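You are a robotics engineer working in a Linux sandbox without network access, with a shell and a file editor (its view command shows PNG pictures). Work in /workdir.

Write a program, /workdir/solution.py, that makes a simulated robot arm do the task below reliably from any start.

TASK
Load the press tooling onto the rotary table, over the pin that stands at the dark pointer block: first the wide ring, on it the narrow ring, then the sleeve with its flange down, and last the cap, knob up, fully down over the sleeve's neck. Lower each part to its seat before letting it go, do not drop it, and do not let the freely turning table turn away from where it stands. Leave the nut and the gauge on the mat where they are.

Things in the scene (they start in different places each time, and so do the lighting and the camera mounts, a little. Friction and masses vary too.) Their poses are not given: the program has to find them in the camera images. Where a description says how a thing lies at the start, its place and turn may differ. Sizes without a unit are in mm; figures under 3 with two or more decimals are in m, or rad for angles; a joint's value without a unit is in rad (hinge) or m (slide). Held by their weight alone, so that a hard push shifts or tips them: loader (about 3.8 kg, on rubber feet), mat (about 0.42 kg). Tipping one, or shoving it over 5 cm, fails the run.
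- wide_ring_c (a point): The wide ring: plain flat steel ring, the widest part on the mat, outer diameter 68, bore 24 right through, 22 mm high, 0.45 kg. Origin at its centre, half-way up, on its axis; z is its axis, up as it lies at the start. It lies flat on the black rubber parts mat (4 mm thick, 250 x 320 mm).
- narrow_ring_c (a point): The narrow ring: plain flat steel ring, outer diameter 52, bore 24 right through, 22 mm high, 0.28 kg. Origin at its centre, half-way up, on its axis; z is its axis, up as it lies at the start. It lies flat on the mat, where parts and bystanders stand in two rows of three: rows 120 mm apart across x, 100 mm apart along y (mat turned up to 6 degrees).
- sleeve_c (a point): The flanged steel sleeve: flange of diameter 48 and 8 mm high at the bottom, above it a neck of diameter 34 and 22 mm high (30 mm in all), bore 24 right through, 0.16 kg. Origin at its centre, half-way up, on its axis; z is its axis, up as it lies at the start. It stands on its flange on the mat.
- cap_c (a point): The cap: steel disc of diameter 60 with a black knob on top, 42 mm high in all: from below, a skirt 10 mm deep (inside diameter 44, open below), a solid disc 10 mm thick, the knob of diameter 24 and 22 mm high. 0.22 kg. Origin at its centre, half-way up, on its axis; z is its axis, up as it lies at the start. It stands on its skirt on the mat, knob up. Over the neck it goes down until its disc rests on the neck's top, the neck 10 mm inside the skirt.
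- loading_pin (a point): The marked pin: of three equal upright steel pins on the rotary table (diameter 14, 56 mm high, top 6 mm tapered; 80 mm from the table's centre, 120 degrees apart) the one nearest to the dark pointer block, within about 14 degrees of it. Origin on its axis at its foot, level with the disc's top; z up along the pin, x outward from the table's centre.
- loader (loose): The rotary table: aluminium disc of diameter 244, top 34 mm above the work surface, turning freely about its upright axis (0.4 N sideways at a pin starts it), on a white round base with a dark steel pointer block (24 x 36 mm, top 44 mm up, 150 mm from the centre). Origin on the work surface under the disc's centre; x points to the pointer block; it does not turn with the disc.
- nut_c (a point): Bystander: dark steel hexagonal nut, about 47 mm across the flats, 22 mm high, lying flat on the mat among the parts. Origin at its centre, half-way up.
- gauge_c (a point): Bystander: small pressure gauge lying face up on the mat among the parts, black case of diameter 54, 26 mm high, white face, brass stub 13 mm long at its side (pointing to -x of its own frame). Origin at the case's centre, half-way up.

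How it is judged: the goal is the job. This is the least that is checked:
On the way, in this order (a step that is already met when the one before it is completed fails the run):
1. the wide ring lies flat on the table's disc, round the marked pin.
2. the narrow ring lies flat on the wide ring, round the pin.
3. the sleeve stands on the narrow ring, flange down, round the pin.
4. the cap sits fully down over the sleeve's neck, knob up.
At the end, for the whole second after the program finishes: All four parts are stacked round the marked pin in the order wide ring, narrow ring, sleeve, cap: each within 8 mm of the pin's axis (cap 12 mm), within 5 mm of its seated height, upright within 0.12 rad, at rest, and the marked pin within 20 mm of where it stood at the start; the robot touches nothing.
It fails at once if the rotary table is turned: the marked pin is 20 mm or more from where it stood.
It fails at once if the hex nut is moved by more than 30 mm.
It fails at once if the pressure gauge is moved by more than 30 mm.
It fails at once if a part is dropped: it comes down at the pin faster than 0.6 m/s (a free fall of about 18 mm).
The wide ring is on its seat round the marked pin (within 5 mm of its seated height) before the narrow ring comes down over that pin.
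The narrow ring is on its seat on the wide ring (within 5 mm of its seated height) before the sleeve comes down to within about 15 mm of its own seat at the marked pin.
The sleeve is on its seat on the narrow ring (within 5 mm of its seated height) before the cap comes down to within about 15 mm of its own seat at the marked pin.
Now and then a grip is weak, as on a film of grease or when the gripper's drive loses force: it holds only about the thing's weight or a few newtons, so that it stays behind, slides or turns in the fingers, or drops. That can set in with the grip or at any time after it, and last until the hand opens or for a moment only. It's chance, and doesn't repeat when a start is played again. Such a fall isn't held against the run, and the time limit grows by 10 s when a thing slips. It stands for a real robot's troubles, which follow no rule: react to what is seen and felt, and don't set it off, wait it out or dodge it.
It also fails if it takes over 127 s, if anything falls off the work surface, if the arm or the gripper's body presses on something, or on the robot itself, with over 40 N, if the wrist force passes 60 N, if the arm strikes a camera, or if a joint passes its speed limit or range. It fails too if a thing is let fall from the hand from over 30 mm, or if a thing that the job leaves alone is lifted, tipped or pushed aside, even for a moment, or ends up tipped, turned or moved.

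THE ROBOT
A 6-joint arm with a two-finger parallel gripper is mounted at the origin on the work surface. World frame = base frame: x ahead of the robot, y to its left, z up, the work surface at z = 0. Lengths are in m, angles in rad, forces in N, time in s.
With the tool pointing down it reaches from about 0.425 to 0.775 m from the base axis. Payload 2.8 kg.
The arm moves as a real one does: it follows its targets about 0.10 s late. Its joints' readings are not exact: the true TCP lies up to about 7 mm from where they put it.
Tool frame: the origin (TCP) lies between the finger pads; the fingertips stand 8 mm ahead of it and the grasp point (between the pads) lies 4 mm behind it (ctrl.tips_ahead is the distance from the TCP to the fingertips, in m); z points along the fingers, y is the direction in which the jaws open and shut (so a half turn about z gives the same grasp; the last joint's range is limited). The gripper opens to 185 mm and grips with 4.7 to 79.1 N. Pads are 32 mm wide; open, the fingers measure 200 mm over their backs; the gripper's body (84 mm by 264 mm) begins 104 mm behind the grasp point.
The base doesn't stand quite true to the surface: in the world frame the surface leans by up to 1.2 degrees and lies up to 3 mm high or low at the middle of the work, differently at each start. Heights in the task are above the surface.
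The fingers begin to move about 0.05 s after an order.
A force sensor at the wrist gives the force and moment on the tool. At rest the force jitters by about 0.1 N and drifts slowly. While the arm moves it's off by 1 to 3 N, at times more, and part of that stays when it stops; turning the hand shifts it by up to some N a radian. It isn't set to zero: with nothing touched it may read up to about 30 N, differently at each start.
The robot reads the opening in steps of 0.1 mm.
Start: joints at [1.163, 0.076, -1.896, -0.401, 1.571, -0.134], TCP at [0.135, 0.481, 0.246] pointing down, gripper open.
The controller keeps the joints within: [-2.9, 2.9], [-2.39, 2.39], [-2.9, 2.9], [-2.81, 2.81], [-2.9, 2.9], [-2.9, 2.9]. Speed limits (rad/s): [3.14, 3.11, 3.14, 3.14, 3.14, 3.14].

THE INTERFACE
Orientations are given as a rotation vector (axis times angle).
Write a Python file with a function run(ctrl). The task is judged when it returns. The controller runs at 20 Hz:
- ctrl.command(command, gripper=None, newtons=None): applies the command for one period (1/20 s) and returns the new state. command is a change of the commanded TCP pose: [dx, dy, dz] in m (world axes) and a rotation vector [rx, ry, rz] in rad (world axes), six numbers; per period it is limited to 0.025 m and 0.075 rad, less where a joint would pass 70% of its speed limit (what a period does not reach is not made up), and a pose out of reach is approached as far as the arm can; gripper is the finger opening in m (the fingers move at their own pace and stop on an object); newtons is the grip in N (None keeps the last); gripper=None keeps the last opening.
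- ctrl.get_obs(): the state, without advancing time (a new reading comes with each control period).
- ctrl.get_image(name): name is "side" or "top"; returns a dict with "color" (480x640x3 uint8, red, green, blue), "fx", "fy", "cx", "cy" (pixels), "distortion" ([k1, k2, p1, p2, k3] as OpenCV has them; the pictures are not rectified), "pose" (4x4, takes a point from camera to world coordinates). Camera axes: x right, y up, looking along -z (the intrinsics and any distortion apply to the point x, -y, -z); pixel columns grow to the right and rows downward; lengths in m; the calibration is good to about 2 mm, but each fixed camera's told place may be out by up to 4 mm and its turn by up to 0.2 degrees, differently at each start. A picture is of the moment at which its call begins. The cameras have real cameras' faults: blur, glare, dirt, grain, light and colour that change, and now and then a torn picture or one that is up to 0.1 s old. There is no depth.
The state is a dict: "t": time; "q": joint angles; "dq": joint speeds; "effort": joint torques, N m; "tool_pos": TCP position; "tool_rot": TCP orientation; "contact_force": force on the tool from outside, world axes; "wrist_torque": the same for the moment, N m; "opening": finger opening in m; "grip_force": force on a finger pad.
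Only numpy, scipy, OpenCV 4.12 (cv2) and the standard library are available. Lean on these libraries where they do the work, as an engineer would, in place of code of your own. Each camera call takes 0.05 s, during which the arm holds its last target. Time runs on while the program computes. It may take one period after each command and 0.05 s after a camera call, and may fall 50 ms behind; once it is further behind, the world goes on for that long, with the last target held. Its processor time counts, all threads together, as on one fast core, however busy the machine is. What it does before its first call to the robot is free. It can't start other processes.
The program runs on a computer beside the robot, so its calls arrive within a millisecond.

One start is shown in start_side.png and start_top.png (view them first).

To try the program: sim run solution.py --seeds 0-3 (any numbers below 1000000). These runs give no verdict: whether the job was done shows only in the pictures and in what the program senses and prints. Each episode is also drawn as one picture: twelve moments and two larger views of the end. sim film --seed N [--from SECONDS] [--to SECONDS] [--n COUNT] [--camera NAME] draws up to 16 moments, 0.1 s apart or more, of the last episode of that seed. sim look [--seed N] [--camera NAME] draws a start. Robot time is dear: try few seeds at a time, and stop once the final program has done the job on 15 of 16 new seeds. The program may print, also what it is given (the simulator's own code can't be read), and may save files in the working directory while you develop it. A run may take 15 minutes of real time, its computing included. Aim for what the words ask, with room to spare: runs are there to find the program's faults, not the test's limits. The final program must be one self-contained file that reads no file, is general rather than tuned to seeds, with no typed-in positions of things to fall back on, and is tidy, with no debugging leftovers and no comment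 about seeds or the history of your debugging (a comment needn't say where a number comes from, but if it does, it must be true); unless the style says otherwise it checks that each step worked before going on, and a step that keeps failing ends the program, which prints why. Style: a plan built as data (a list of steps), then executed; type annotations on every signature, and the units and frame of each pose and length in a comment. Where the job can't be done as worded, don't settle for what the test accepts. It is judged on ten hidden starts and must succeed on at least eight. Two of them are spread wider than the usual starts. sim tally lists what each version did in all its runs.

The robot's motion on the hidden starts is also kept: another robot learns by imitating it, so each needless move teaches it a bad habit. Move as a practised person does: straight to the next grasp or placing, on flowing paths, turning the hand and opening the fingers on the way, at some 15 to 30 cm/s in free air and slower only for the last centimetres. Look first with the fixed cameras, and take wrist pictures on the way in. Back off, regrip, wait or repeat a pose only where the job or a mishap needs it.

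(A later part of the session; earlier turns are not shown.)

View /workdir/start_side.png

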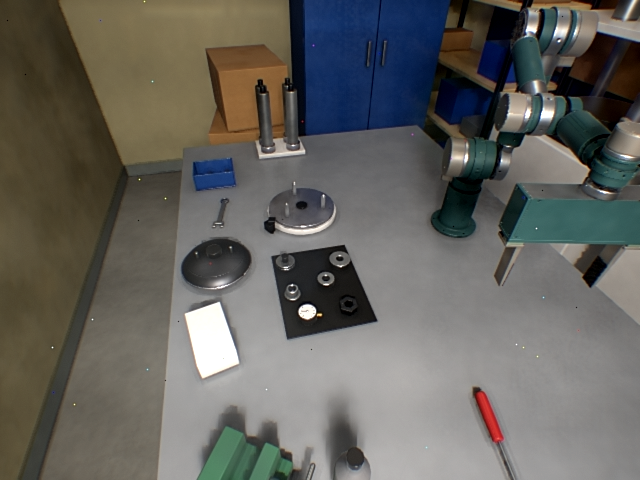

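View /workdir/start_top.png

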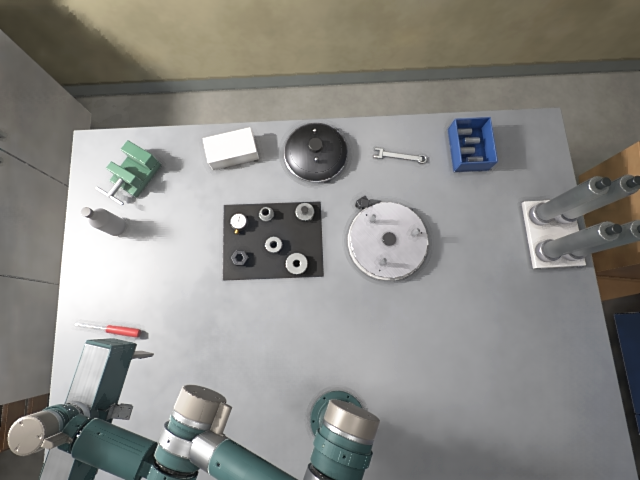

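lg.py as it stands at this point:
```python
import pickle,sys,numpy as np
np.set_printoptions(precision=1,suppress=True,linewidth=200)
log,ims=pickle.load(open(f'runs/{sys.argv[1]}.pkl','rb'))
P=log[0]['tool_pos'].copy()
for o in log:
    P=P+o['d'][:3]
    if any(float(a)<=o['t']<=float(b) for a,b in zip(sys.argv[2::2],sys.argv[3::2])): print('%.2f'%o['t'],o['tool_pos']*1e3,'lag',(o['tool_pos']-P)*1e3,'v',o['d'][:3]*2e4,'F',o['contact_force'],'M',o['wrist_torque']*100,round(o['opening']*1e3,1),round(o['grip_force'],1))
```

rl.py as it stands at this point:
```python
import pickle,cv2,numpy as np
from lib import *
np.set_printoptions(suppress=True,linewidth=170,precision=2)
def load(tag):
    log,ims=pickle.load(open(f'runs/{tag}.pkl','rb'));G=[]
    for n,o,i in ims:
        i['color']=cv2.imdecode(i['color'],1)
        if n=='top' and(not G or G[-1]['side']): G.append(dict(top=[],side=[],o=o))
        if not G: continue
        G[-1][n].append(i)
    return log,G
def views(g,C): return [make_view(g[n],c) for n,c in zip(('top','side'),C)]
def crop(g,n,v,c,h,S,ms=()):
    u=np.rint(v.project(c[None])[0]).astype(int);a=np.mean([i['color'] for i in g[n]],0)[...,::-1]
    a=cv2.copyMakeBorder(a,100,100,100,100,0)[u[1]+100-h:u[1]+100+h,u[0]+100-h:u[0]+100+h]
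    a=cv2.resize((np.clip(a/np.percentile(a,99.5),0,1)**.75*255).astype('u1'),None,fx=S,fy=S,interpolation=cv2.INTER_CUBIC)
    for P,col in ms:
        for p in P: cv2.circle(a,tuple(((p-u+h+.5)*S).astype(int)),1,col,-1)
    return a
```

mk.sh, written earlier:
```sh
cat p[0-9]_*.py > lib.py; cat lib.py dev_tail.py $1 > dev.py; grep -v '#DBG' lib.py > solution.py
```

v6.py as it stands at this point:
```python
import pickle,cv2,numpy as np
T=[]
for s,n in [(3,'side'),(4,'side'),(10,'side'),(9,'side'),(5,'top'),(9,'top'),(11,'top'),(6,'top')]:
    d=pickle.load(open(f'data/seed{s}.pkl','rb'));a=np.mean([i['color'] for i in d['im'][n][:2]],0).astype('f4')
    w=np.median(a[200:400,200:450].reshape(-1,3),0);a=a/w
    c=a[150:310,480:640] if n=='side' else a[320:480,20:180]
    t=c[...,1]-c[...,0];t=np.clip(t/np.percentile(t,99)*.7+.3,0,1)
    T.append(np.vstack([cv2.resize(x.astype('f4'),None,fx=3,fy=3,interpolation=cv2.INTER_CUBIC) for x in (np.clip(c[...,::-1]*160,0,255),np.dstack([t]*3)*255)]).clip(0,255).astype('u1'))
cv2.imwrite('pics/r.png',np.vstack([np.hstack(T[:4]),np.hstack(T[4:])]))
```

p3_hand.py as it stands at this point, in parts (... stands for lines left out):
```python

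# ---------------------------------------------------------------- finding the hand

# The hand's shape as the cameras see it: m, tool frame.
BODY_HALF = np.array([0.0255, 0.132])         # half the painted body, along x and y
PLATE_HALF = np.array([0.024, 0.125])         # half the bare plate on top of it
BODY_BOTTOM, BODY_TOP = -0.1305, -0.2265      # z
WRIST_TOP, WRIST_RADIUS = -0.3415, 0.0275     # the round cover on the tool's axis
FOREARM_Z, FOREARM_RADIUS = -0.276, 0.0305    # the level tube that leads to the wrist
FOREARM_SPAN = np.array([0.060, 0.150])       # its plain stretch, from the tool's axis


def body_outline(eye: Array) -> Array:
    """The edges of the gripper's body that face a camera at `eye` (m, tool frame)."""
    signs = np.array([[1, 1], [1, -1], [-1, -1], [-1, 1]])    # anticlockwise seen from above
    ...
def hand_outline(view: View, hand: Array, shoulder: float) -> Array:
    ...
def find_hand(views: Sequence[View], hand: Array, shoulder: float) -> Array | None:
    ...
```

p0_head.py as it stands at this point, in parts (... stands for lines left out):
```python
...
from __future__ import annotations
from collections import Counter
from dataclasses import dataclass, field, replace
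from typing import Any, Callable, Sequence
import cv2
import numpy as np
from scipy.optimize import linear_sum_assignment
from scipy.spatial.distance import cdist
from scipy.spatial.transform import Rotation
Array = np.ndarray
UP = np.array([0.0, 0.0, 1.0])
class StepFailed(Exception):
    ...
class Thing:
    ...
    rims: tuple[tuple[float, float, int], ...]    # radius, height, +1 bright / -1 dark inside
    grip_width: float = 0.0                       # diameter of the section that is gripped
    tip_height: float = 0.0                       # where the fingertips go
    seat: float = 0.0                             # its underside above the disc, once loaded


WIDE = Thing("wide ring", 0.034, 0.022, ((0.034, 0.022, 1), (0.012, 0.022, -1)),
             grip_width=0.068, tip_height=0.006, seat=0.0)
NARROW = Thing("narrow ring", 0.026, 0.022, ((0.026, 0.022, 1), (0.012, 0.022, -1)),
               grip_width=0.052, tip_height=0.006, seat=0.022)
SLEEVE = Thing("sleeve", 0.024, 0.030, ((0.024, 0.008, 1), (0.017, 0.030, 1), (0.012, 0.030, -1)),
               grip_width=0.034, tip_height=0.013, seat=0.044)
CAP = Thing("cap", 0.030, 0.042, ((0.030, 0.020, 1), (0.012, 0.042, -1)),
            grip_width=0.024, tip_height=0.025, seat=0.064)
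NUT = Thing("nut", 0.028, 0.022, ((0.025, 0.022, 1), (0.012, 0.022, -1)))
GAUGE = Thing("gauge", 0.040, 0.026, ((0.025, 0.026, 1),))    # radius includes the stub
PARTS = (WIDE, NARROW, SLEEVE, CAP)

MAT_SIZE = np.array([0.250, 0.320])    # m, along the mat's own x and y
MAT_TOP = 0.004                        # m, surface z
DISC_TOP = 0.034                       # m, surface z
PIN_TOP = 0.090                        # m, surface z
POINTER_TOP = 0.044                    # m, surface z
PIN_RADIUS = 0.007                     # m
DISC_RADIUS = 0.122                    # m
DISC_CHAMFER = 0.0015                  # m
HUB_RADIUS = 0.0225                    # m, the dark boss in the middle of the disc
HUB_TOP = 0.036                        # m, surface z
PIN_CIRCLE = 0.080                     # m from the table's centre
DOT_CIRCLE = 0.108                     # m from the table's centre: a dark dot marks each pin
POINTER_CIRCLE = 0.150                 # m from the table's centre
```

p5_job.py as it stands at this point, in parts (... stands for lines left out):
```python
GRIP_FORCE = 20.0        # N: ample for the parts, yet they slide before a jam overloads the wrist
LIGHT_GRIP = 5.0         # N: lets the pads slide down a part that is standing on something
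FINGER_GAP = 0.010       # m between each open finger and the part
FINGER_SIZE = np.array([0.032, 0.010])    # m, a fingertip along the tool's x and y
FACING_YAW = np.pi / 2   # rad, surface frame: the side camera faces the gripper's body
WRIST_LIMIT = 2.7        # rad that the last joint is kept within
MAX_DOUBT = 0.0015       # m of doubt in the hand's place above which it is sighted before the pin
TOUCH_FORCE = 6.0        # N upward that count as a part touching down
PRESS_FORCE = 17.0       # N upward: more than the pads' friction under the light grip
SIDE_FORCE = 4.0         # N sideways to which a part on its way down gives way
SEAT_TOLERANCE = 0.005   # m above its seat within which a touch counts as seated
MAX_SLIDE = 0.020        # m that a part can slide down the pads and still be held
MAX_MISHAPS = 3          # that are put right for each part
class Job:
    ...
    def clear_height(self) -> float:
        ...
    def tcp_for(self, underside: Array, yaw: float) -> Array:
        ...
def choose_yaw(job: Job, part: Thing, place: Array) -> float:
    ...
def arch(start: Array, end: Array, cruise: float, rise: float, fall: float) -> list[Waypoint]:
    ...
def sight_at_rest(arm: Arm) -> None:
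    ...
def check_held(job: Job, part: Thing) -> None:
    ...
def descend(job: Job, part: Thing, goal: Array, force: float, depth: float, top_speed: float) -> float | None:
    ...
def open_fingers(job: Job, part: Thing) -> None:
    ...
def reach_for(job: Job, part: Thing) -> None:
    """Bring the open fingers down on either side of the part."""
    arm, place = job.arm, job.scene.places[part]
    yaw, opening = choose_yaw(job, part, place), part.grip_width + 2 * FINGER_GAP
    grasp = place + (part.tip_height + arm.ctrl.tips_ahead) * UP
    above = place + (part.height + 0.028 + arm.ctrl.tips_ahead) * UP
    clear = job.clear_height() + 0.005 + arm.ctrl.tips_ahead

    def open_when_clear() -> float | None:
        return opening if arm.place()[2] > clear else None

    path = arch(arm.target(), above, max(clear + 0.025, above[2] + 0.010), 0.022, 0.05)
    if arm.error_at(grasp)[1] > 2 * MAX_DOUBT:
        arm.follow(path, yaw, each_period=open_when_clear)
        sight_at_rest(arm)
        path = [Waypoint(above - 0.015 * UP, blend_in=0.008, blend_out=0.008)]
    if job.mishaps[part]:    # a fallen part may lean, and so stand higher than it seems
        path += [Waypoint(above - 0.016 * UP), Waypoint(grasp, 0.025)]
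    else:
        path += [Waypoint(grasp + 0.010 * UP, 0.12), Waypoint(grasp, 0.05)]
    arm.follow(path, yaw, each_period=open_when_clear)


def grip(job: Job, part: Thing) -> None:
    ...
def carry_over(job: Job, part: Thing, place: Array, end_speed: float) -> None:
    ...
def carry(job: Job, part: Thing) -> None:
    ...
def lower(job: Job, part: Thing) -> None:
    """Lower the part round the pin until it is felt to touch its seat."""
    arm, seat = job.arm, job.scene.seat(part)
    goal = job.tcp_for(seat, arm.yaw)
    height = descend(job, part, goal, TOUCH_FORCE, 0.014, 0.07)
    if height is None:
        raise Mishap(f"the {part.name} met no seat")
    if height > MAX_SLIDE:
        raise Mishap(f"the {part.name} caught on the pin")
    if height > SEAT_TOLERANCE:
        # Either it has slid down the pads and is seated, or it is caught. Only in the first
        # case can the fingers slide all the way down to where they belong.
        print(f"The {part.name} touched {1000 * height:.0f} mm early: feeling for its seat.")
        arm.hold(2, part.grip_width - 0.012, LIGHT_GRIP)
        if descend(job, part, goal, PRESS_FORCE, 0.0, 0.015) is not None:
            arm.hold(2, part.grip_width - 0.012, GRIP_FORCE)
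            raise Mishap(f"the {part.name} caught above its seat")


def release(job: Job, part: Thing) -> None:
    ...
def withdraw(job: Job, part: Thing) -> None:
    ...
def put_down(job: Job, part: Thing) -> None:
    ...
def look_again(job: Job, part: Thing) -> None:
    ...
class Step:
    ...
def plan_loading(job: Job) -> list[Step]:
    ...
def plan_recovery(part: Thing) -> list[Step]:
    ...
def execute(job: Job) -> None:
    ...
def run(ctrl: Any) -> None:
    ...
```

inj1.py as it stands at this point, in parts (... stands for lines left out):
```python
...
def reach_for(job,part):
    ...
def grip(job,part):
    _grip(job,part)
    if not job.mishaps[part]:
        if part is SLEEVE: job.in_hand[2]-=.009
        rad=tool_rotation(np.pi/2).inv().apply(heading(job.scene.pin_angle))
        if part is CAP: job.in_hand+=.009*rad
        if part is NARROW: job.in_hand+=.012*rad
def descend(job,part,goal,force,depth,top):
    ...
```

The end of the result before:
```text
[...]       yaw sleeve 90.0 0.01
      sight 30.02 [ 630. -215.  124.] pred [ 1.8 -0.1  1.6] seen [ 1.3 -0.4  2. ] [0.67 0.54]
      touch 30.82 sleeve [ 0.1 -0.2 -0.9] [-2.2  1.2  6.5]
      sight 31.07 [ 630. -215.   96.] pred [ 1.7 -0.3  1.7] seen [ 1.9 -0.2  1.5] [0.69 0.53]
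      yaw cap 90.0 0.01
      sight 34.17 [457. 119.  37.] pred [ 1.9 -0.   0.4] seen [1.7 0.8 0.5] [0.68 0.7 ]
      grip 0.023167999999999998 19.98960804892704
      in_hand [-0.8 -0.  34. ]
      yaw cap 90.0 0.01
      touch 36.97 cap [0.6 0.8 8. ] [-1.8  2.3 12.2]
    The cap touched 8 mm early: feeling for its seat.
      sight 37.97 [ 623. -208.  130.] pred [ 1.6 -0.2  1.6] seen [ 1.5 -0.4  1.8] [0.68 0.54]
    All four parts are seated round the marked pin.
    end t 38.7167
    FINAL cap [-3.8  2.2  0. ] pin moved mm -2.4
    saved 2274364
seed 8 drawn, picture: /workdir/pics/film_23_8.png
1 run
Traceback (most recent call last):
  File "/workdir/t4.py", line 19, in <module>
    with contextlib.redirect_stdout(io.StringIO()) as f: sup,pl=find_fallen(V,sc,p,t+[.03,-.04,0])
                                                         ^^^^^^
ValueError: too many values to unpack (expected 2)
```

```bash
cd /workdir; python3 lg.py 2274364 16.6 17.7 20.7 21.5 36.8 38.1 | cut -c1-200; cat > t8.py <<'E'
from rl import *
import io,contextlib,sys
T=[]
for tag in sys.argv[1:]:
  log,G=load(tag)
  with contextlib.redirect_stdout(io.StringIO()): sc=find_scene(views(G[0],[np.eye(4)]*2))
  for g in G[1:]:
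    o=g['o'];V=views(g,sc.corrections);H=sc.corrections[0]@make_pose(o['tool_rot'],o['tool_pos'],0*UP);h=find_hand(V,H,o['q'][0]);h=H if h is None else h
    tips=transform(h,np.array([[x,s*o['opening']/2,.008] for x in(-.016,0,.016) for s in(-1,1)]))
    c=crop(g,'side',V[1],h[:3,3] if g is not G[-1] else sc.seat(SLEEVE),22,8,[(V[1].project(tips),(0,0,255))]);cv2.putText(c,'%.1f'%o['t'],(5,20),0,.6,(0,0,255));T.append(c)
T=(T+[T[0]*0]*5)[:(len(T)+4)//5*5];cv2.imwrite('pics/r.png',np.vstack([np.hstack(T[i:i+5]) for i in range(0,len(T),5)]))
E
python3 t8.py 2274364
```

View /workdir/pics/r.png

```text
16.63 [ 622.7 -205.9  105.2] lag [0.4 0.9 6.8] v [ -0.6  -0.2 -70. ] F [1.3 0.1 7.9] M [-13.8  12.7   1.2] 51.7 20.0
16.68 [ 623.1 -206.3  102.1] lag [0.8 0.5 7.2] v [ -0.6  -0.2 -70. ] F [ 4.3 -2.  11.8] M [-71.1 -65.3   3.6] 51.7 20.0
16.73 [ 623.8 -207.1   99.6] lag [ 1.6 -0.3  8.2] v [ -0.6  -0.2 -70. ] F [ 5.5 -2.3 13.3] M [-89.6 -96.1   2.6] 51.7 20.0
16.78 [ 624.4 -207.7   97. ] lag [ 2.1 -0.9  9. ] v [ -0.6  -0.2 -70. ] F [ 6.3 -3.3 15.3] M [-113.1 -125.3    2.9] 51.7 20.0
16.83 [ 623.9 -208.2   93.6] lag [ 1.7 -1.5 -3.3] v [  1.1   0.9 180.4] F [10.5 -7.3  9.6] M [-192.3 -219.4    7.6] 51.7 20.0
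16.88 [ 622.9 -208.5   92.6] lag [ 0.6 -1.7 -2.9] v [  0.1  -0.4 -30. ] F [ 7.  -7.5  9.9] M [-211.  -118.7    3. ] 51.7 20.0
16.93 [ 622.4 -208.8   92.8] lag [-0.2 -1.5  0.4] v [  7.9 -11.5 -60. ] F [ 6.3 -7.1  9.6] M [-204.1 -114.7    3.2] 51.7 20.0
16.98 [ 622.4 -209.    92.8] lag [-0.7 -1.   3.8] v [  7.3 -11.8 -70. ] F [ 5.7 -5.2 11.6] M [-156.8 -104.2    4.3] 51.7 20.0
17.03 [ 622.6 -209.3   91.9] lag [-0.9 -0.8  6.4] v [  8.3 -11.  -70. ] F [ 3.9 -4.4 11.5] M [-133.7  -59.5    2.7] 51.7 20.0
17.08 [ 623.2 -209.7   89.6] lag [-0.5 -0.6  7.6] v [  6.  -12.5 -70. ] F [ 3.7 -3.  10.9] M [-104.9  -44.7    1.9] 51.7 20.0
17.13 [ 623.7 -210.2   86.3] lag [ 0.  -1.1  7. ] v [ -0.5  -0.1 -53.9] F [ 4.1 -2.4 10.3] M [-96.3 -47.2   1.2] 51.7 20.0
17.18 [ 623.9 -210.6   82.7] lag [ 0.2 -1.4  5.4] v [ -0.4  -0.1 -41.1] F [ 4.8 -4.7 10.2] M [-143.5  -78.     1.5] 51.7 20.0
17.23 [ 624.  -210.8   79.8] lag [-0.1 -1.1  4.1] v [  7.8 -11.5 -31.3] F [ 6.9 -5.7 10.9] M [-159.2 -133.8    3.4] 51.7 20.0
17.28 [ 624.2 -211.    77.7] lag [-0.3 -0.8  3.2] v [  9.5 -10.1 -23.8] F [ 6.2 -5.  10.4] M [-140.7 -103.7    1.5] 51.7 20.0
17.33 [ 624.3 -211.3   75.9] lag [-0.8 -0.6  2.3] v [  9.6 -10.  -18.2] F [ 6.4 -5.3 10.8] M [-149.7 -106.6    3.2] 51.7 20.0
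17.38 [ 624.1 -211.5   74.2] lag [-1.5 -0.3  1.5] v [  9.6 -10.1 -18. ] F [ 6.9 -4.9  9.4] M [-137.8 -120.8    2.6] 51.7 20.0
17.43 [ 623.9 -211.6   72.6] lag [-2.2  0.1  0.8] v [ 10.5  -9.1 -18. ] F [ 6.1 -3.7 12.4] M [-104.4  -97.5    2.7] 51.7 20.0
17.48 [ 623.7 -211.6   71.1] lag [-2.9  0.4  0.2] v [ 11.2  -8.3 -18. ] F [ 4.5 -3.3 13.8] M [-83.9 -67.9   2.5] 51.7 20.0
17.53 [ 624.  -211.7   70.1] lag [-2.7  0.3  0.2] v [ -0.1  -0.  -18. ] F [-3.1  1.4 26.2] M [ 23.3 119.4   1.3] 51.7 20.0
17.58 [ 625.  -211.8   70.1] lag [-1.6  0.3  0. ] v [0.  0.  2.7] F [-0.5  2.1 24.4] M [42.9 72.8  3. ] 51.7 20.0
17.63 [ 625.5 -211.9   70.1] lag [-1.2  0.2  0. ] v [0. 0. 0.] F [-0.5  2.5 25.1] M [52.1 84.9  1.9] 51.7 20.1
17.68 [ 625.2 -211.8   69.4] lag [-1.4  0.3 -0.7] v [0. 0. 0.] F [ 1.2  0.3 10.1] M [-13.4  11.9   1.8] 55.8 0.0
20.73 [435.6 200.4  48.3] lag [ 1.8 -0.1  7.2] v [ -0.3  -0.2 -49.3] F [ 1.3 -0.2 10.5] M [-15.4  13.7   3.2] 54.0 0.0
20.78 [435.7 200.5  45.6] lag [ 2.  -0.   6.9] v [ -0.3  -0.2 -49.3] F [ 1.4  0.2 11.1] M [-14.6  11.8   0.9] 54.0 0.0
20.83 [435.8 200.5  43.2] lag [2.1 0.  6.6] v [ -0.3  -0.1 -42.3] F [ 1.8  0.1 11.8] M [-15.2  10.7   1.4] 54.0 0.0
20.88 [435.6 200.4  40.7] lag [ 1.9 -0.1  4.9] v [ -0.1  -0.  -14.7] F [ 1.5  0.4 11.5] M [-13.6  10.1   2. ] 54.0 0.0
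20.93 [435.  200.3  38.3] lag [ 1.3 -0.2  2.5] v [0. 0. 0.] F [ 1.6  0.3 10.7] M [-16.3  12.9   3. ] 54.0 0.0
20.98 [434.4 200.1  36.9] lag [ 0.7 -0.4  1.1] v [0. 0. 0.] F [ 1.1 -0.2 10.9] M [-15.8  12.3   1.5] 49.9 0.0
21.03 [434.3 200.   36.5] lag [ 0.6 -0.4  0.7] v [0. 0. 0.] F [ 1.2 -0.3 11. ] M [-16.7  12.3   2.3] 42.4 0.0
21.28 [434.5 200.8  37.2] lag [0.8 0.3 1.4] v [0. 0. 0.] F [-22.4 -10.1  53.3] M [-268.1  600.3    2.1] 26.6 26.4
21.33 [434.4 200.9  37. ] lag [0.7 0.4 1.2] v [0. 0. 0.] F [ 0.5 -0.3 13.8] M [-24.   26.3   2.6] 30.7 1.0
21.48 [434.4 200.9  37. ] lag [ 0.7  0.4 -0.2] v [ 0.2  0.1 28.1] F [ 1.6  0.1 11.3] M [-13.5   9.4   3.2] 51.5 0.0
36.82 [ 625.3 -206.7  151.1] lag [0.7 0.9 7.5] v [ -0.8  -0.3 -68.1] F [ 1.4 -0.1  8.2] M [-12.7  13.2   1.6] 23.2 20.0
36.87 [ 624.9 -206.6  147.1] lag [0.4 1.  6.1] v [ -0.6  -0.2 -51.8] F [1.  0.  8.5] M [-12.3  12.6   1.4] 23.2 20.0
36.92 [ 624.7 -206.5  143.5] lag [0.2 1.1 4.5] v [ -0.5  -0.1 -39.5] F [1.7 0.4 9. ] M [-9.6 12.9  2.2] 23.2 20.0
36.97 [ 625.1 -206.8  141.5] lag [0.6 0.8 3.9] v [ -0.4  -0.1 -30.1] F [-0.2  1.5 20.8] M [29.6 30.2  5.7] 23.2 20.0
37.02 [ 626.  -207.2  141.1] lag [ 1.6  0.3 -0.4] v [ 0.5  0.4 79. ] F [ 0.3  1.3 20.7] M [13.5 22.6  3.1] 23.2 20.0
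37.07 [ 625.9 -207.3  140.9] lag [ 1.4  0.2 -0.5] v [0. 0. 0.] F [ 1.9 -0.2 11.1] M [-19.7   1.6   2.3] 23.7 5.0
37.12 [ 625.6 -207.3  140.7] lag [ 1.1  0.2 -0.8] v [0. 0. 0.] F [ 1.8  0.5 12.1] M [ -2.5 -12.3   3.6] 23.7 5.0
37.17 [ 625.1 -207.2  140.3] lag [ 0.6  0.3 -0.4] v [  0.2  -0.1 -15. ] F [ 1.5  0.5 12.5] M [0.6 0.2 4. ] 23.7 5.0
37.22 [ 624.9 -207.3  140.1] lag [0.4 0.3 0.2] v [ -0.2  -0.1 -15. ] F [ 1.1  0.3 12.5] M [-3.4 15.8  2.9] 23.7 5.0
37.27 [ 624.8 -207.5  140.1] lag [0.3 0.1 0.9] v [ -0.2  -0.1 -15. ] F [ 1.1  0.2 12.4] M [-7.1 16.4  2.7] 23.7 5.0
37.32 [ 624.8 -207.6  140.2] lag [ 0.3 -0.   1.7] v [ -0.2  -0.1 -15. ] F [ 1.2  0.2 12.5] M [-4.4 15.   3.2] 23.7 5.0
37.37 [ 624.8 -207.6  140.1] lag [ 0.3 -0.   2.4] v [ -0.2  -0.1 -15. ] F [ 1.3  0.3 12.9] M [-3.7 10.9  2.3] 23.7 5.0
37.42 [ 624.6 -207.5  139.9] lag [0.2 0.  3. ] v [ -0.2  -0.1 -15. ] F [ 1.1  1.1 12.9] M [ 7.8 10.5  3.1] 23.7 5.0
37.47 [ 624.7 -207.6  139.5] lag [ 0.2 -0.   3.3] v [ -0.2  -0.1 -15. ] F [ 2.3 -0.5 10.2] M [-16.1   1.1   4.6] 23.7 5.0
37.52 [ 624.5 -207.5  138.3] lag [0.  0.1 2.9] v [ -0.2  -0.1 -15. ] F [ 1.8  0.5 11. ] M [-1.1 -0.1  4.3] 23.7 5.0
37.57 [ 624.1 -207.5  136.9] lag [-0.3  0.1  2.2] v [ -0.2  -0.1 -15. ] F [ 1.3 -0.4  9. ] M [-23.9   7.9   1.5] 23.7 5.0
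37.62 [ 623.8 -207.4  135.5] lag [-0.6  0.2  1.5] v [ -0.2  -0.1 -15. ] F [1.2 0.2 8.6] M [-6.1 12.4  2.8] 23.7 5.0
37.67 [ 623.7 -207.3  134.3] lag [-0.8  0.2  1.1] v [ -0.2  -0.1 -15. ] F [1.1 0.2 8.3] M [-16.   13.3   0.9] 23.7 5.0
37.72 [ 623.8 -207.4  133.5] lag [-0.6  0.2  1. ] v [ -0.2  -0.1 -15. ] F [1.4 0.4 9.1] M [-13.9  14.6   1. ] 23.7 5.0
37.77 [ 624.1 -207.6  133.2] lag [-0.3  0.  -0.3] v [ 0.1  0.1 20.2] F [ 0.8  0.  11.9] M [-18.4  22.5   1.5] 23.7 5.0
37.82 [ 624.2 -207.6  133.2] lag [-0.2 -0.  -0.3] v [0. 0. 0.] F [ 0.7  0.1 11.8] M [-16.7  20.3   1. ] 23.7 5.0
37.87 [ 624.2 -207.6  133.2] lag [-0.2  0.  -0.3] v [0. 0. 0.] F [ 1.   0.3 11.2] M [-12.2  10.6   2.4] 27.8 0.0
38.02 [ 624.2 -207.6  133.2] lag [-0.2  0.  -1.4] v [ 0.3  0.1 22.8] F [ 1.   0.1 11.4] M [-13.6  10.2   1.2] 42.9 0.0
38.07 [ 624.2 -207.6  133.2] lag [-0.2 -0.  -3.2] v [ 0.4  0.2 36.4] F [ 1.1  0.2 11.5] M [-12.7  11.6   0.6] 43.6 0.0
```

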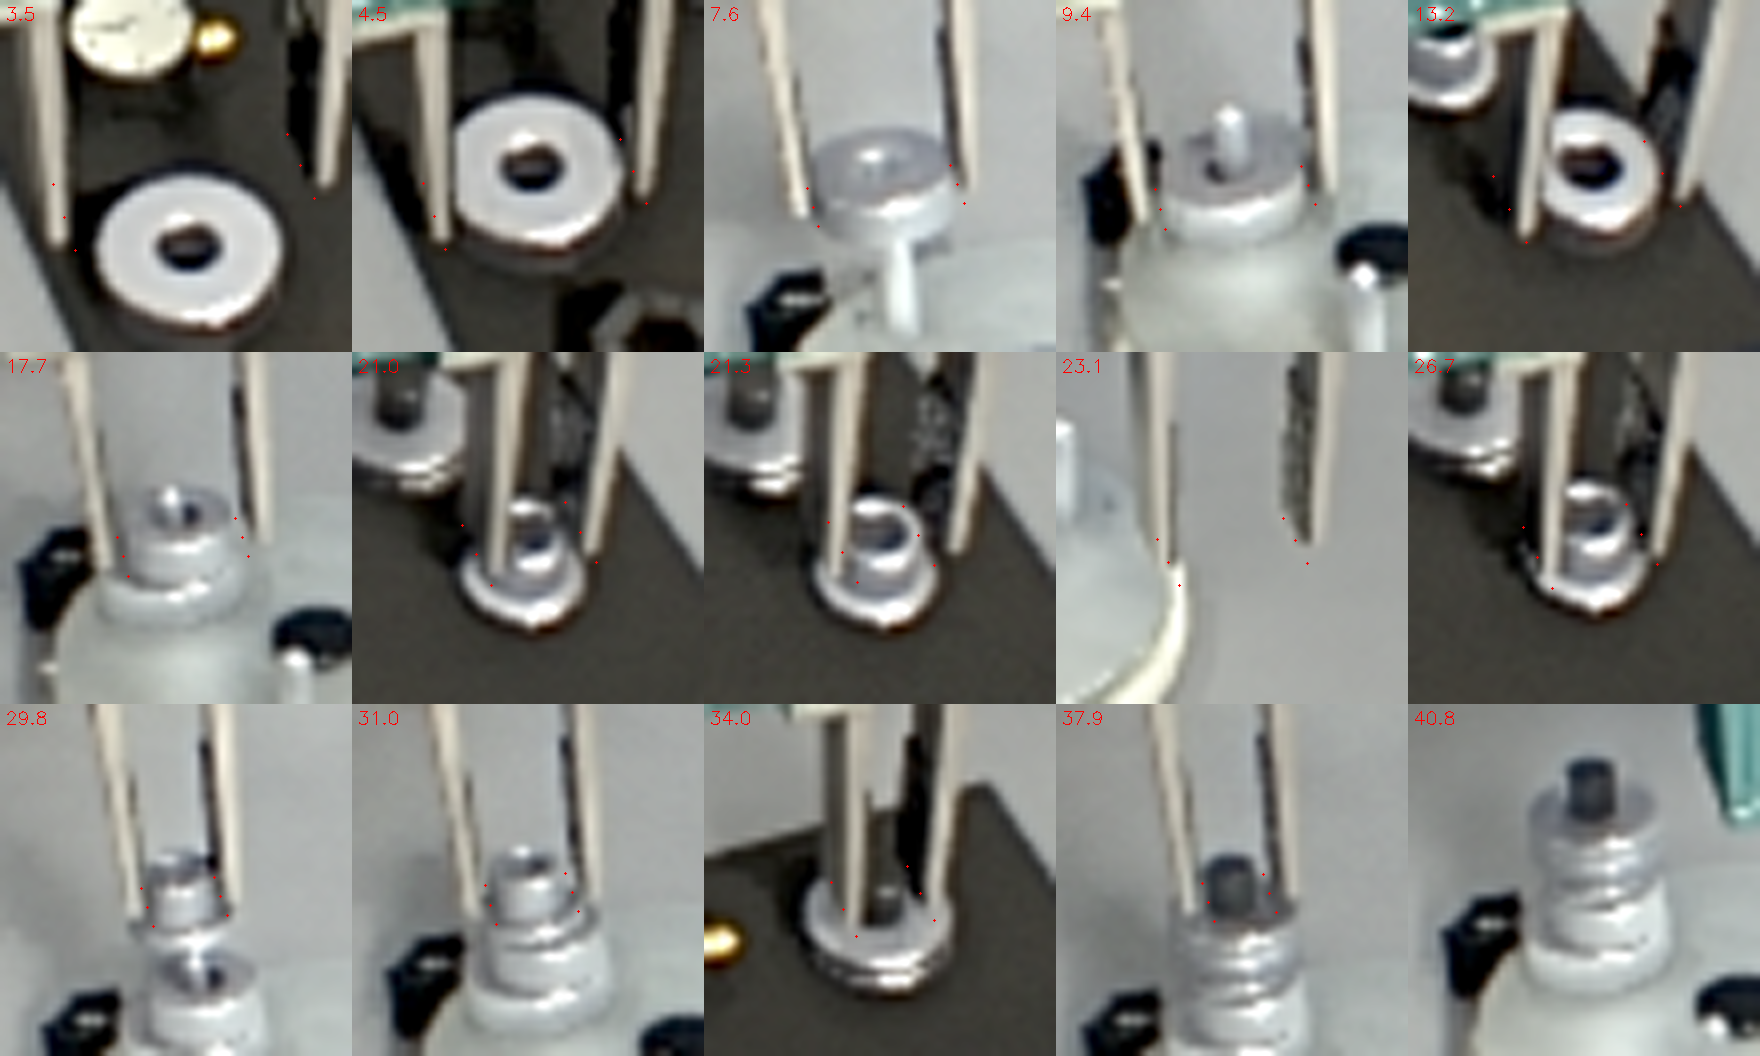

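```bash
cd /workdir; python3 - <<'E'
s=open('p3_hand.py').read()
s=s.replace("-0.1305, -0.2265      #","-0.126, -0.222        #").replace("-0.3415, 0.0275     #","-0.337, 0.0275      #").replace("-0.276, 0.0305    #","-0.2715, 0.0305   #")
open('p3_hand.py','w').write(s)
s=open('p0_head.py').read()
s=s.replace("tip_height=0.006","tip_height=0.007").replace("tip_height=0.013","tip_height=0.0145").replace("tip_height=0.025","tip_height=0.0265")
open('p0_head.py','w').write(s)
s=open('p5_job.py').read()
s=s.replace("PRESS_FORCE, 0.0, 0.015","PRESS_FORCE, 0.001, 0.015").replace("Waypoint(grasp, 0.05)","Waypoint(grasp, 0.04)").replace("grasp + 0.010 * UP, 0.12","grasp + 0.008 * UP, 0.12")
open('p5_job.py','w').write(s)
E
sed -i 's/p+.009\*UP/p+.008*UP/; s/in_hand\[2\]-=.009/in_hand[2]-=.008/; s/CAP: job.in_hand+=.009/CAP: job.in_hand+=.013/; s/NARROW: job.in_hand+=.012/NARROW: job.in_hand+=.016/' inj1.py
cat > inj2.py <<'E'
# injected fault: each part is let go once, part of the way to the pin
_check=check_held;_carry=carry;S={}
def carry(job,part):
    rng=np.random.default_rng(int(abs(job.homes[part][0])*1e5))
    if not job.mishaps[part]: S['d']=rng.uniform(.0,1)*np.linalg.norm((job.homes[part]-job.scene.seat(part))[:2]);S['on']=1
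    _carry(job,part)
def check_held(job,part):
    a=job.arm
    if S.get('on') and a.place()[2]>.08 and np.linalg.norm((a.place()-job.scene.seat(part))[:2])<S['d']+.004:
        S['on']=0;print('DROP',part.name,(a.place()*1e3).round());s=a.stride.copy()
        a.command(s,a.yaw,part.grip_width+.004);a.command(s,a.yaw);a.command(s,a.yaw);a.command(s,a.yaw,part.grip_width-.012);a.command(s,a.yaw)
        job.held_opening=None;raise Mishap('injected')
    _check(job,part)
E
F="^    \(mat\|table\|ptr\|margin\|  sight\|  yaw\|  side\)"; sh mk.sh inj1.py; sim run dev.py --seeds 2 | grep -v "$F";  sh mk.sh inj2.py; sim run dev.py --seeds 1 | grep -v "$F"
```

```text
seed 2: ran (69.93 s, 3.23 s of it while the program computed)
  peaks (forces smoothed over 0.04 s; joint_speed as a share of its limit): {'wrist_N': 18.05, 'joint_speed': 0.29}
  printed:
      grip 0.06822399999999999 20.00205218098955
      in_hand [-1.5 -0.  16. ]
      touch 9.88 wide ring [ 0.6 -0.4 -1.9] [-2.8  0.4 12. ]
      grip 0.051584 19.996198029957668
      in_hand [-0.3 -0.  16.5]
      touch 17.18 narrow ring [ 1.6 -0.2 31.8] [-2.3  3.8 23.8]
    Mishap at 17.2 s: the narrow ring caught on the pin.
      touch 21.48 narrow ring [1.  0.1 1.7] [-2.9 -3.8  6.4]
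      fallen [(0.47, [680.0, 146.0]), (0.13, [866.0, 178.0]), (-1.0, [458.0, -74.0]), (-1.0, [458.0, -74.0])]
      found [679.6 144.4   4. ] pin [ 427.6 -336.5   56. ]
      grip 0.051584 20.00064780093453
      in_hand [-0.5 -0.  15.5]
      touch 32.58 narrow ring [ 0.3 -0.4 -0.6] [-1.4  1.8  9.4]
      grip 0.032512 19.993489665271227
      in_hand [-0.7 -0.  31.7]
      touch 40.48 sleeve [0.5 0.4 7.1] [-3.6  2.9 16.8]
    The sleeve touched 7 mm early: feeling for its seat.
      touch 42.08 sleeve [ 2.5 -2.  -9.1] [-0.8  1.1 19.4]
    FLANGE at -0.009136079016511117
      grip 0.023295999999999997 19.98940408229828
      in_hand [-0.4 -0.  35.4]
      touch 48.58 cap [1.2 0.4 8.6] [-0.5  3.9 17.4]
    The cap touched 9 mm early: feeling for its seat.
      touch 49.73 cap [ 2.3 -1.2 -0.4] [ 0.1  1.4 18.1]
    Mishap at 49.9 s: the cap caught above its seat.
      touch 53.98 cap [1.2 0.6 2.2] [-7.4 -2.4 10.9]
      fallen [(0.4, [555.0, 70.0]), (0.11, [759.0, 70.0]), (-1.0, [339.0, -150.0]), (-1.0, [339.0, -150.0])]
      found [553.5  69.4   4. ] pin [ 422.4 -329.1   98. ]
      grip 0.023424 19.998014867305756
      in_hand [-0.4 -0.  34.9]
      touch 63.72 cap [ 0.5 -0.3 -0.5] [-1.3  1.2  8.9]
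    All four parts are seated round the marked pin.
    end t 64.7167
    FINAL cap [ 1.5 -3.1  0. ] pin moved mm 9.8
    saved 2276067
seed 2 drawn, picture: /workdir/pics/film_24_2.png
1 run
seed 1: ran (63.36 s, 3.41 s of it while the program computed)
  peaks (forces smoothed over 0.04 s; joint_speed as a share of its limit): {'wrist_N': 50.5, 'joint_speed': 0.7}
  printed:
      grip 0.067456 20.00323923886299
      in_hand [-0.2  0.  15.3]
    DROP wide ring [ 498. -115.  138.]
    Mishap at 7.2 s: injected.
      fallen [(0.32, [521.0, -78.0]), (0.12, [739.0, 14.0]), (0.07, [575.0, 178.0]), (0.04, [599.0, 210.0])]
      found [522.9 -77.1   4. ] pin [605.1 227.3  34. ]
      grip 0.068864 19.834106740418065
      in_hand [-0.8  0.  14.6]
      touch 17.03 wide ring [ 1.1 -0.7 -8.9] [-3.9 -2.3 17.5]
      grip 0.051455999999999995 19.991589217211185
      in_hand [ 1.3 -0.  15.1]
    DROP narrow ring [558. 146. 138.]
    Mishap at 21.8 s: injected.
      fallen [(0.07, [561.0, 40.0]), (0.46, [555.0, 106.0]), (0.16, [573.0, 224.0]), (0.17, [599.0, 222.0])]
      found [553.6 104.5   0. ] pin [602.8 225.2  56. ]
      grip 0.050432 19.988386304030428
      in_hand [-0.2  0.  15.4]
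      touch 30.48 narrow ring [0.8 0.4 0.1] [-1.3  0.1  9.1]
      grip 0.032383999999999996 19.986493256874382
      in_hand [-0.2 -0.  23.4]
    DROP sleeve [512. -89. 141.]
    Mishap at 35.0 s: injected.
      fallen [(0.38, [532.0, -45.0]), (0.17, [678.0, 205.0]), (0.08, [486.0, 207.0]), (0.12, [598.0, 221.0])]
      found [532.2 -44.5   4. ] pin [603.8 226.1  78. ]
      grip 0.033664 19.99702068795875
      in_hand [-0.4  0.  22.6]
      touch 43.83 sleeve [ 0.8  0.4 -0.1] [-0.8 -0.4  7.8]
      grip 0.023295999999999997 19.993743002414703
      in_hand [ 0.5 -0.  34.9]
    DROP cap [600. 187. 177.]
    Mishap at 49.9 s: injected.
      fallen [(0.08, [554.0, 56.0]), (0.19, [770.0, 346.0]), (0.18, [550.0, 272.0]), (0.16, [598.0, 228.0])]
      found [774.1 356.    0. ] pin [606.6 228.7  98. ]
    Mishap at 56.5 s: the arm did not get where it was sent.
    Stopped: the fingers do not open.
    end t 57.75
    FINAL sleeve [1.8 5.2 0. ] pin moved mm 2.1
    saved 2277600
seed 1 drawn, picture: /workdir/pics/film_25_1.png
1 run
```

View /workdir/pics/film_25_1.png

```bash
cd /workdir; cat > t9.py <<'E'
from rl import *
import io,contextlib,sys
T=[]
log,G=load(sys.argv[1])
with contextlib.redirect_stdout(io.StringIO()): sc=find_scene(views(G[0],[np.eye(4)]*2))
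for g in G[1:]:
    if len(g['top'])==3:
        V=views(g,sc.corrections);c=(sc.table+sc.mat[:3,3])/2
        T.append(np.hstack([crop(g,n,v,c,100,4)[150:650] for n,v in zip(('top','side'),V)]))
cv2.imwrite('pics/r.png',np.vstack(T[:4]))
E
python3 t9.py 2277600; python3 lg.py 2277600 54 58 | cut -c1-200 | awk 'NR%3==0'; sim tally | tail -5
```

View /workdir/pics/r.png

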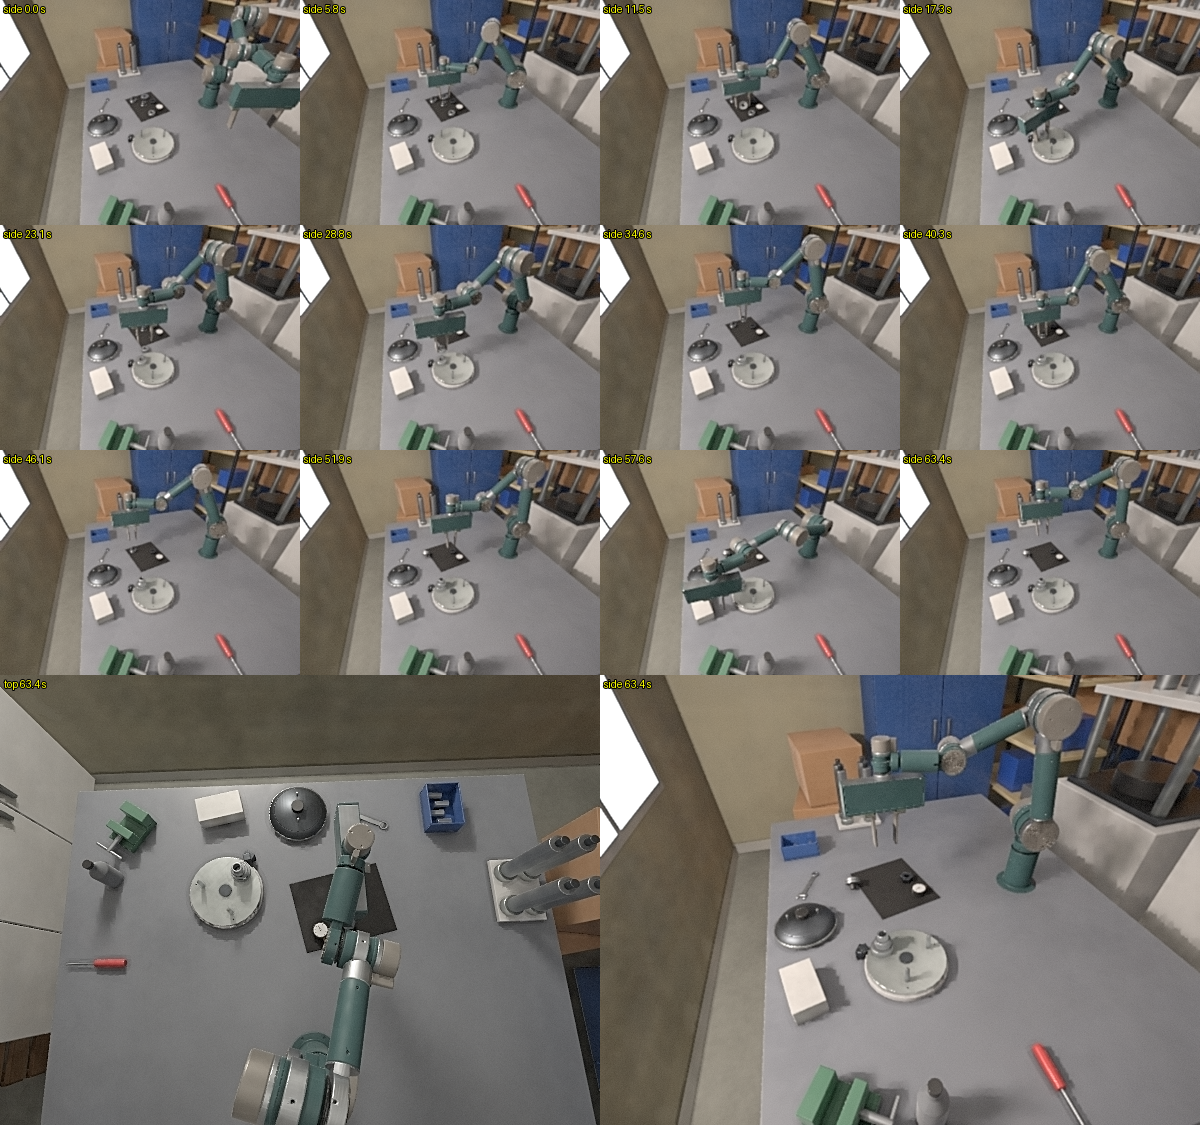

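```text
54.10 [672.2 216.  144.6] lag [-15.4 -20.8   1.3] v [176.4 217.  -11.1] F [  2.7 -12.9  -6.3] M [-13.5   1.1  -8.8] 44.0 0.0
54.25 [698.6 248.5 142.8] lag [-15.4 -20.8   1.2] v [176.4 217.  -11.1] F [  2.6 -10.5  -5.3] M [-14.3  -0.3 -10.1] 44.0 0.0
54.40 [725.1 281.1 141.1] lag [-15.4 -20.7   2.5] v [175.4 216.  -30. ] F [  3.8 -12.6  -4.9] M [-14.2  -0.   -9.7] 44.0 0.0
54.55 [750.4 312.  136.9] lag [-13.4 -18.6   7.6] v [135.4 167.6 -79.4] F [  3.8 -10.7  -5.2] M [ -3.9  -6.8 -11.3] 44.0 0.0
54.70 [765.9 331.  127.2] lag [ -9.7 -14.4  14.8] v [  46.9   59.6 -124.1] F [  3.6 -10.8  -5.6] M [ -8.2  -5.8 -11.6] 44.0 0.0
54.85 [774.  338.3 109.8] lag [-2.3 -8.4 22. ] v [  -2.7   -0.3 -192.3] F [  3.9 -10.8  -3.4] M [ -7.5  -4.2 -10.1] 44.0 0.0
55.00 [769.2 336.8  79.5] lag [-6.8 -9.8 15.9] v [  -1.8    0.  -131.5] F [  3.  -11.5  -6.5] M [-15.4   3.1 -10.6] 44.0 0.0
55.15 [769.1 336.7  63.3] lag [-6.7 -9.9 10.3] v [ -0.6   0.  -41.2] F [  3.2 -11.   -6.5] M [-12.5  -0.9 -10.6] 44.0 0.0
55.30 [770.3 337.7  59.8] lag [-5.5 -8.9 10.6] v [ -0.3   0.  -25. ] F [  3.4 -11.4  -5.5] M [-13.6   0.4 -12.7] 44.0 0.0
55.45 [770.4 338.   56.7] lag [-5.3 -8.7 11.2] v [ -0.3   0.  -25. ] F [  3.3 -11.3  -5.4] M [-15.3   0.3 -10.3] 44.0 0.0
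55.60 [769.7 337.9  51.4] lag [-5.9 -8.8  9.8] v [ -0.3   0.  -25. ] F [  3.4 -11.1  -5.7] M [-15.3   0.3  -9.2] 44.0 0.0
55.75 [769.5 337.8  47.1] lag [-6.1 -8.8  9.2] v [ -0.3   0.  -25. ] F [  2.8 -11.5  -5.4] M [-13.3   0.2 -10.5] 44.0 0.0
55.90 [769.4 337.8  43.2] lag [-6.2 -8.8  9.1] v [ -0.3   0.  -25. ] F [  3.1 -11.   -5.7] M [-14.6   0.   -9.4] 44.0 0.0
56.05 [769.3 337.8  39.4] lag [-6.2 -8.8  9. ] v [ -0.3   0.  -25. ] F [  3.3 -11.2  -5.5] M [-13.9  -1.  -10.6] 44.0 0.0
56.20 [769.2 337.8  35.6] lag [-6.2 -8.8  8.6] v [ -0.3   0.  -18.6] F [  3.2 -11.   -5.3] M [-13.   -0.3 -10.8] 44.0 0.0
56.35 [769.  337.7  32.8] lag [-6.5 -8.9  6.4] v [0. 0. 0.] F [  3.2 -11.3  -5.7] M [-13.5   1.2  -9.8] 44.0 0.0
56.50 [769.1 337.8  32.8] lag [-6.3 -8.8  6.4] v [0. 0. 0.] F [  3.3 -11.4  -5.6] M [-14.4   1.  -10.2] 44.0 0.0
56.65 [768.9 338.1  32.8] lag [-6.5 -8.6  6.4] v [0. 0. 0.] F [  3.5 -11.3  -5.7] M [-12.6  -1.3 -10.6] 48.1 0.0
56.90 [768.2 338.5  32.5] lag [-7.2 -8.2  6.1] v [0. 0. 0.] F [-36.5 -28.9  17.3] M [-396.8  868.5   -5.7] 52.6 21.8
57.05 [768.2 338.5  32.4] lag [-7.2 -8.2  6.1] v [0. 0. 0.] F [-36.5 -29.1  17.2] M [-398.1  868.3   -6.8] 52.6 21.8
57.20 [768.2 338.5  32.4] lag [-7.2 -8.2  6.1] v [0. 0. 0.] F [-36.5 -28.9  17.3] M [-397.8  867.4   -6. ] 52.6 21.8
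57.35 [768.2 338.5  32.4] lag [-7.2 -8.2  6.1] v [0. 0. 0.] F [-36.6 -28.9  17.2] M [-398.6  867.4   -4.3] 52.6 21.8
57.50 [768.2 338.5  32.5] lag [-7.2 -8.2  6.1] v [0. 0. 0.] F [-36.6 -28.9  17.3] M [-398.8  868.6   -5.3] 52.6 21.8
57.65 [768.2 338.5  32.5] lag [-7.2 -8.2  6.1] v [0. 0. 0.] F [-36.6 -28.9  17.4] M [-397.9  866.4   -6.1] 52.6 21.8
57.80 [768.1 338.4  32.4] lag [-5.6 -5.2  4.8] v [-34.8 -59.9  25.6] F [-35.1 -27.5  24. ] M [-356.7  827.2   -2.5] 52.9 21.7
57.95 [762.5 337.1  32.9] lag [-5.9  2.5  1.4] v [-34.8 -59.9  25.6] F [  3.4 -11.7  -5.3] M [-17.7  -5.4 -11.1] 62.5 0.0
version 5, dev.py: 4 runs, on seeds 3,5-6,9; peak wrist force 33 N, highest fall 0 mm, largest shift of a thing to be left alone 0 mm
version 6, dev.py: 1 runs, on seeds 8; peak wrist force 49 N, highest fall 0 mm, largest shift of a thing to be left alone 0 mm
version 7, dev.py: 1 runs, on seeds 2; peak wrist force 18 N, highest fall 0 mm, largest shift of a thing to be left alone 0 mm
version 8, dev.py: 1 runs, on seeds 1; peak wrist force 50 N, highest fall 82 mm, largest shift of a thing to be left alone 0 mm
The program as it stands hasn't run.
```

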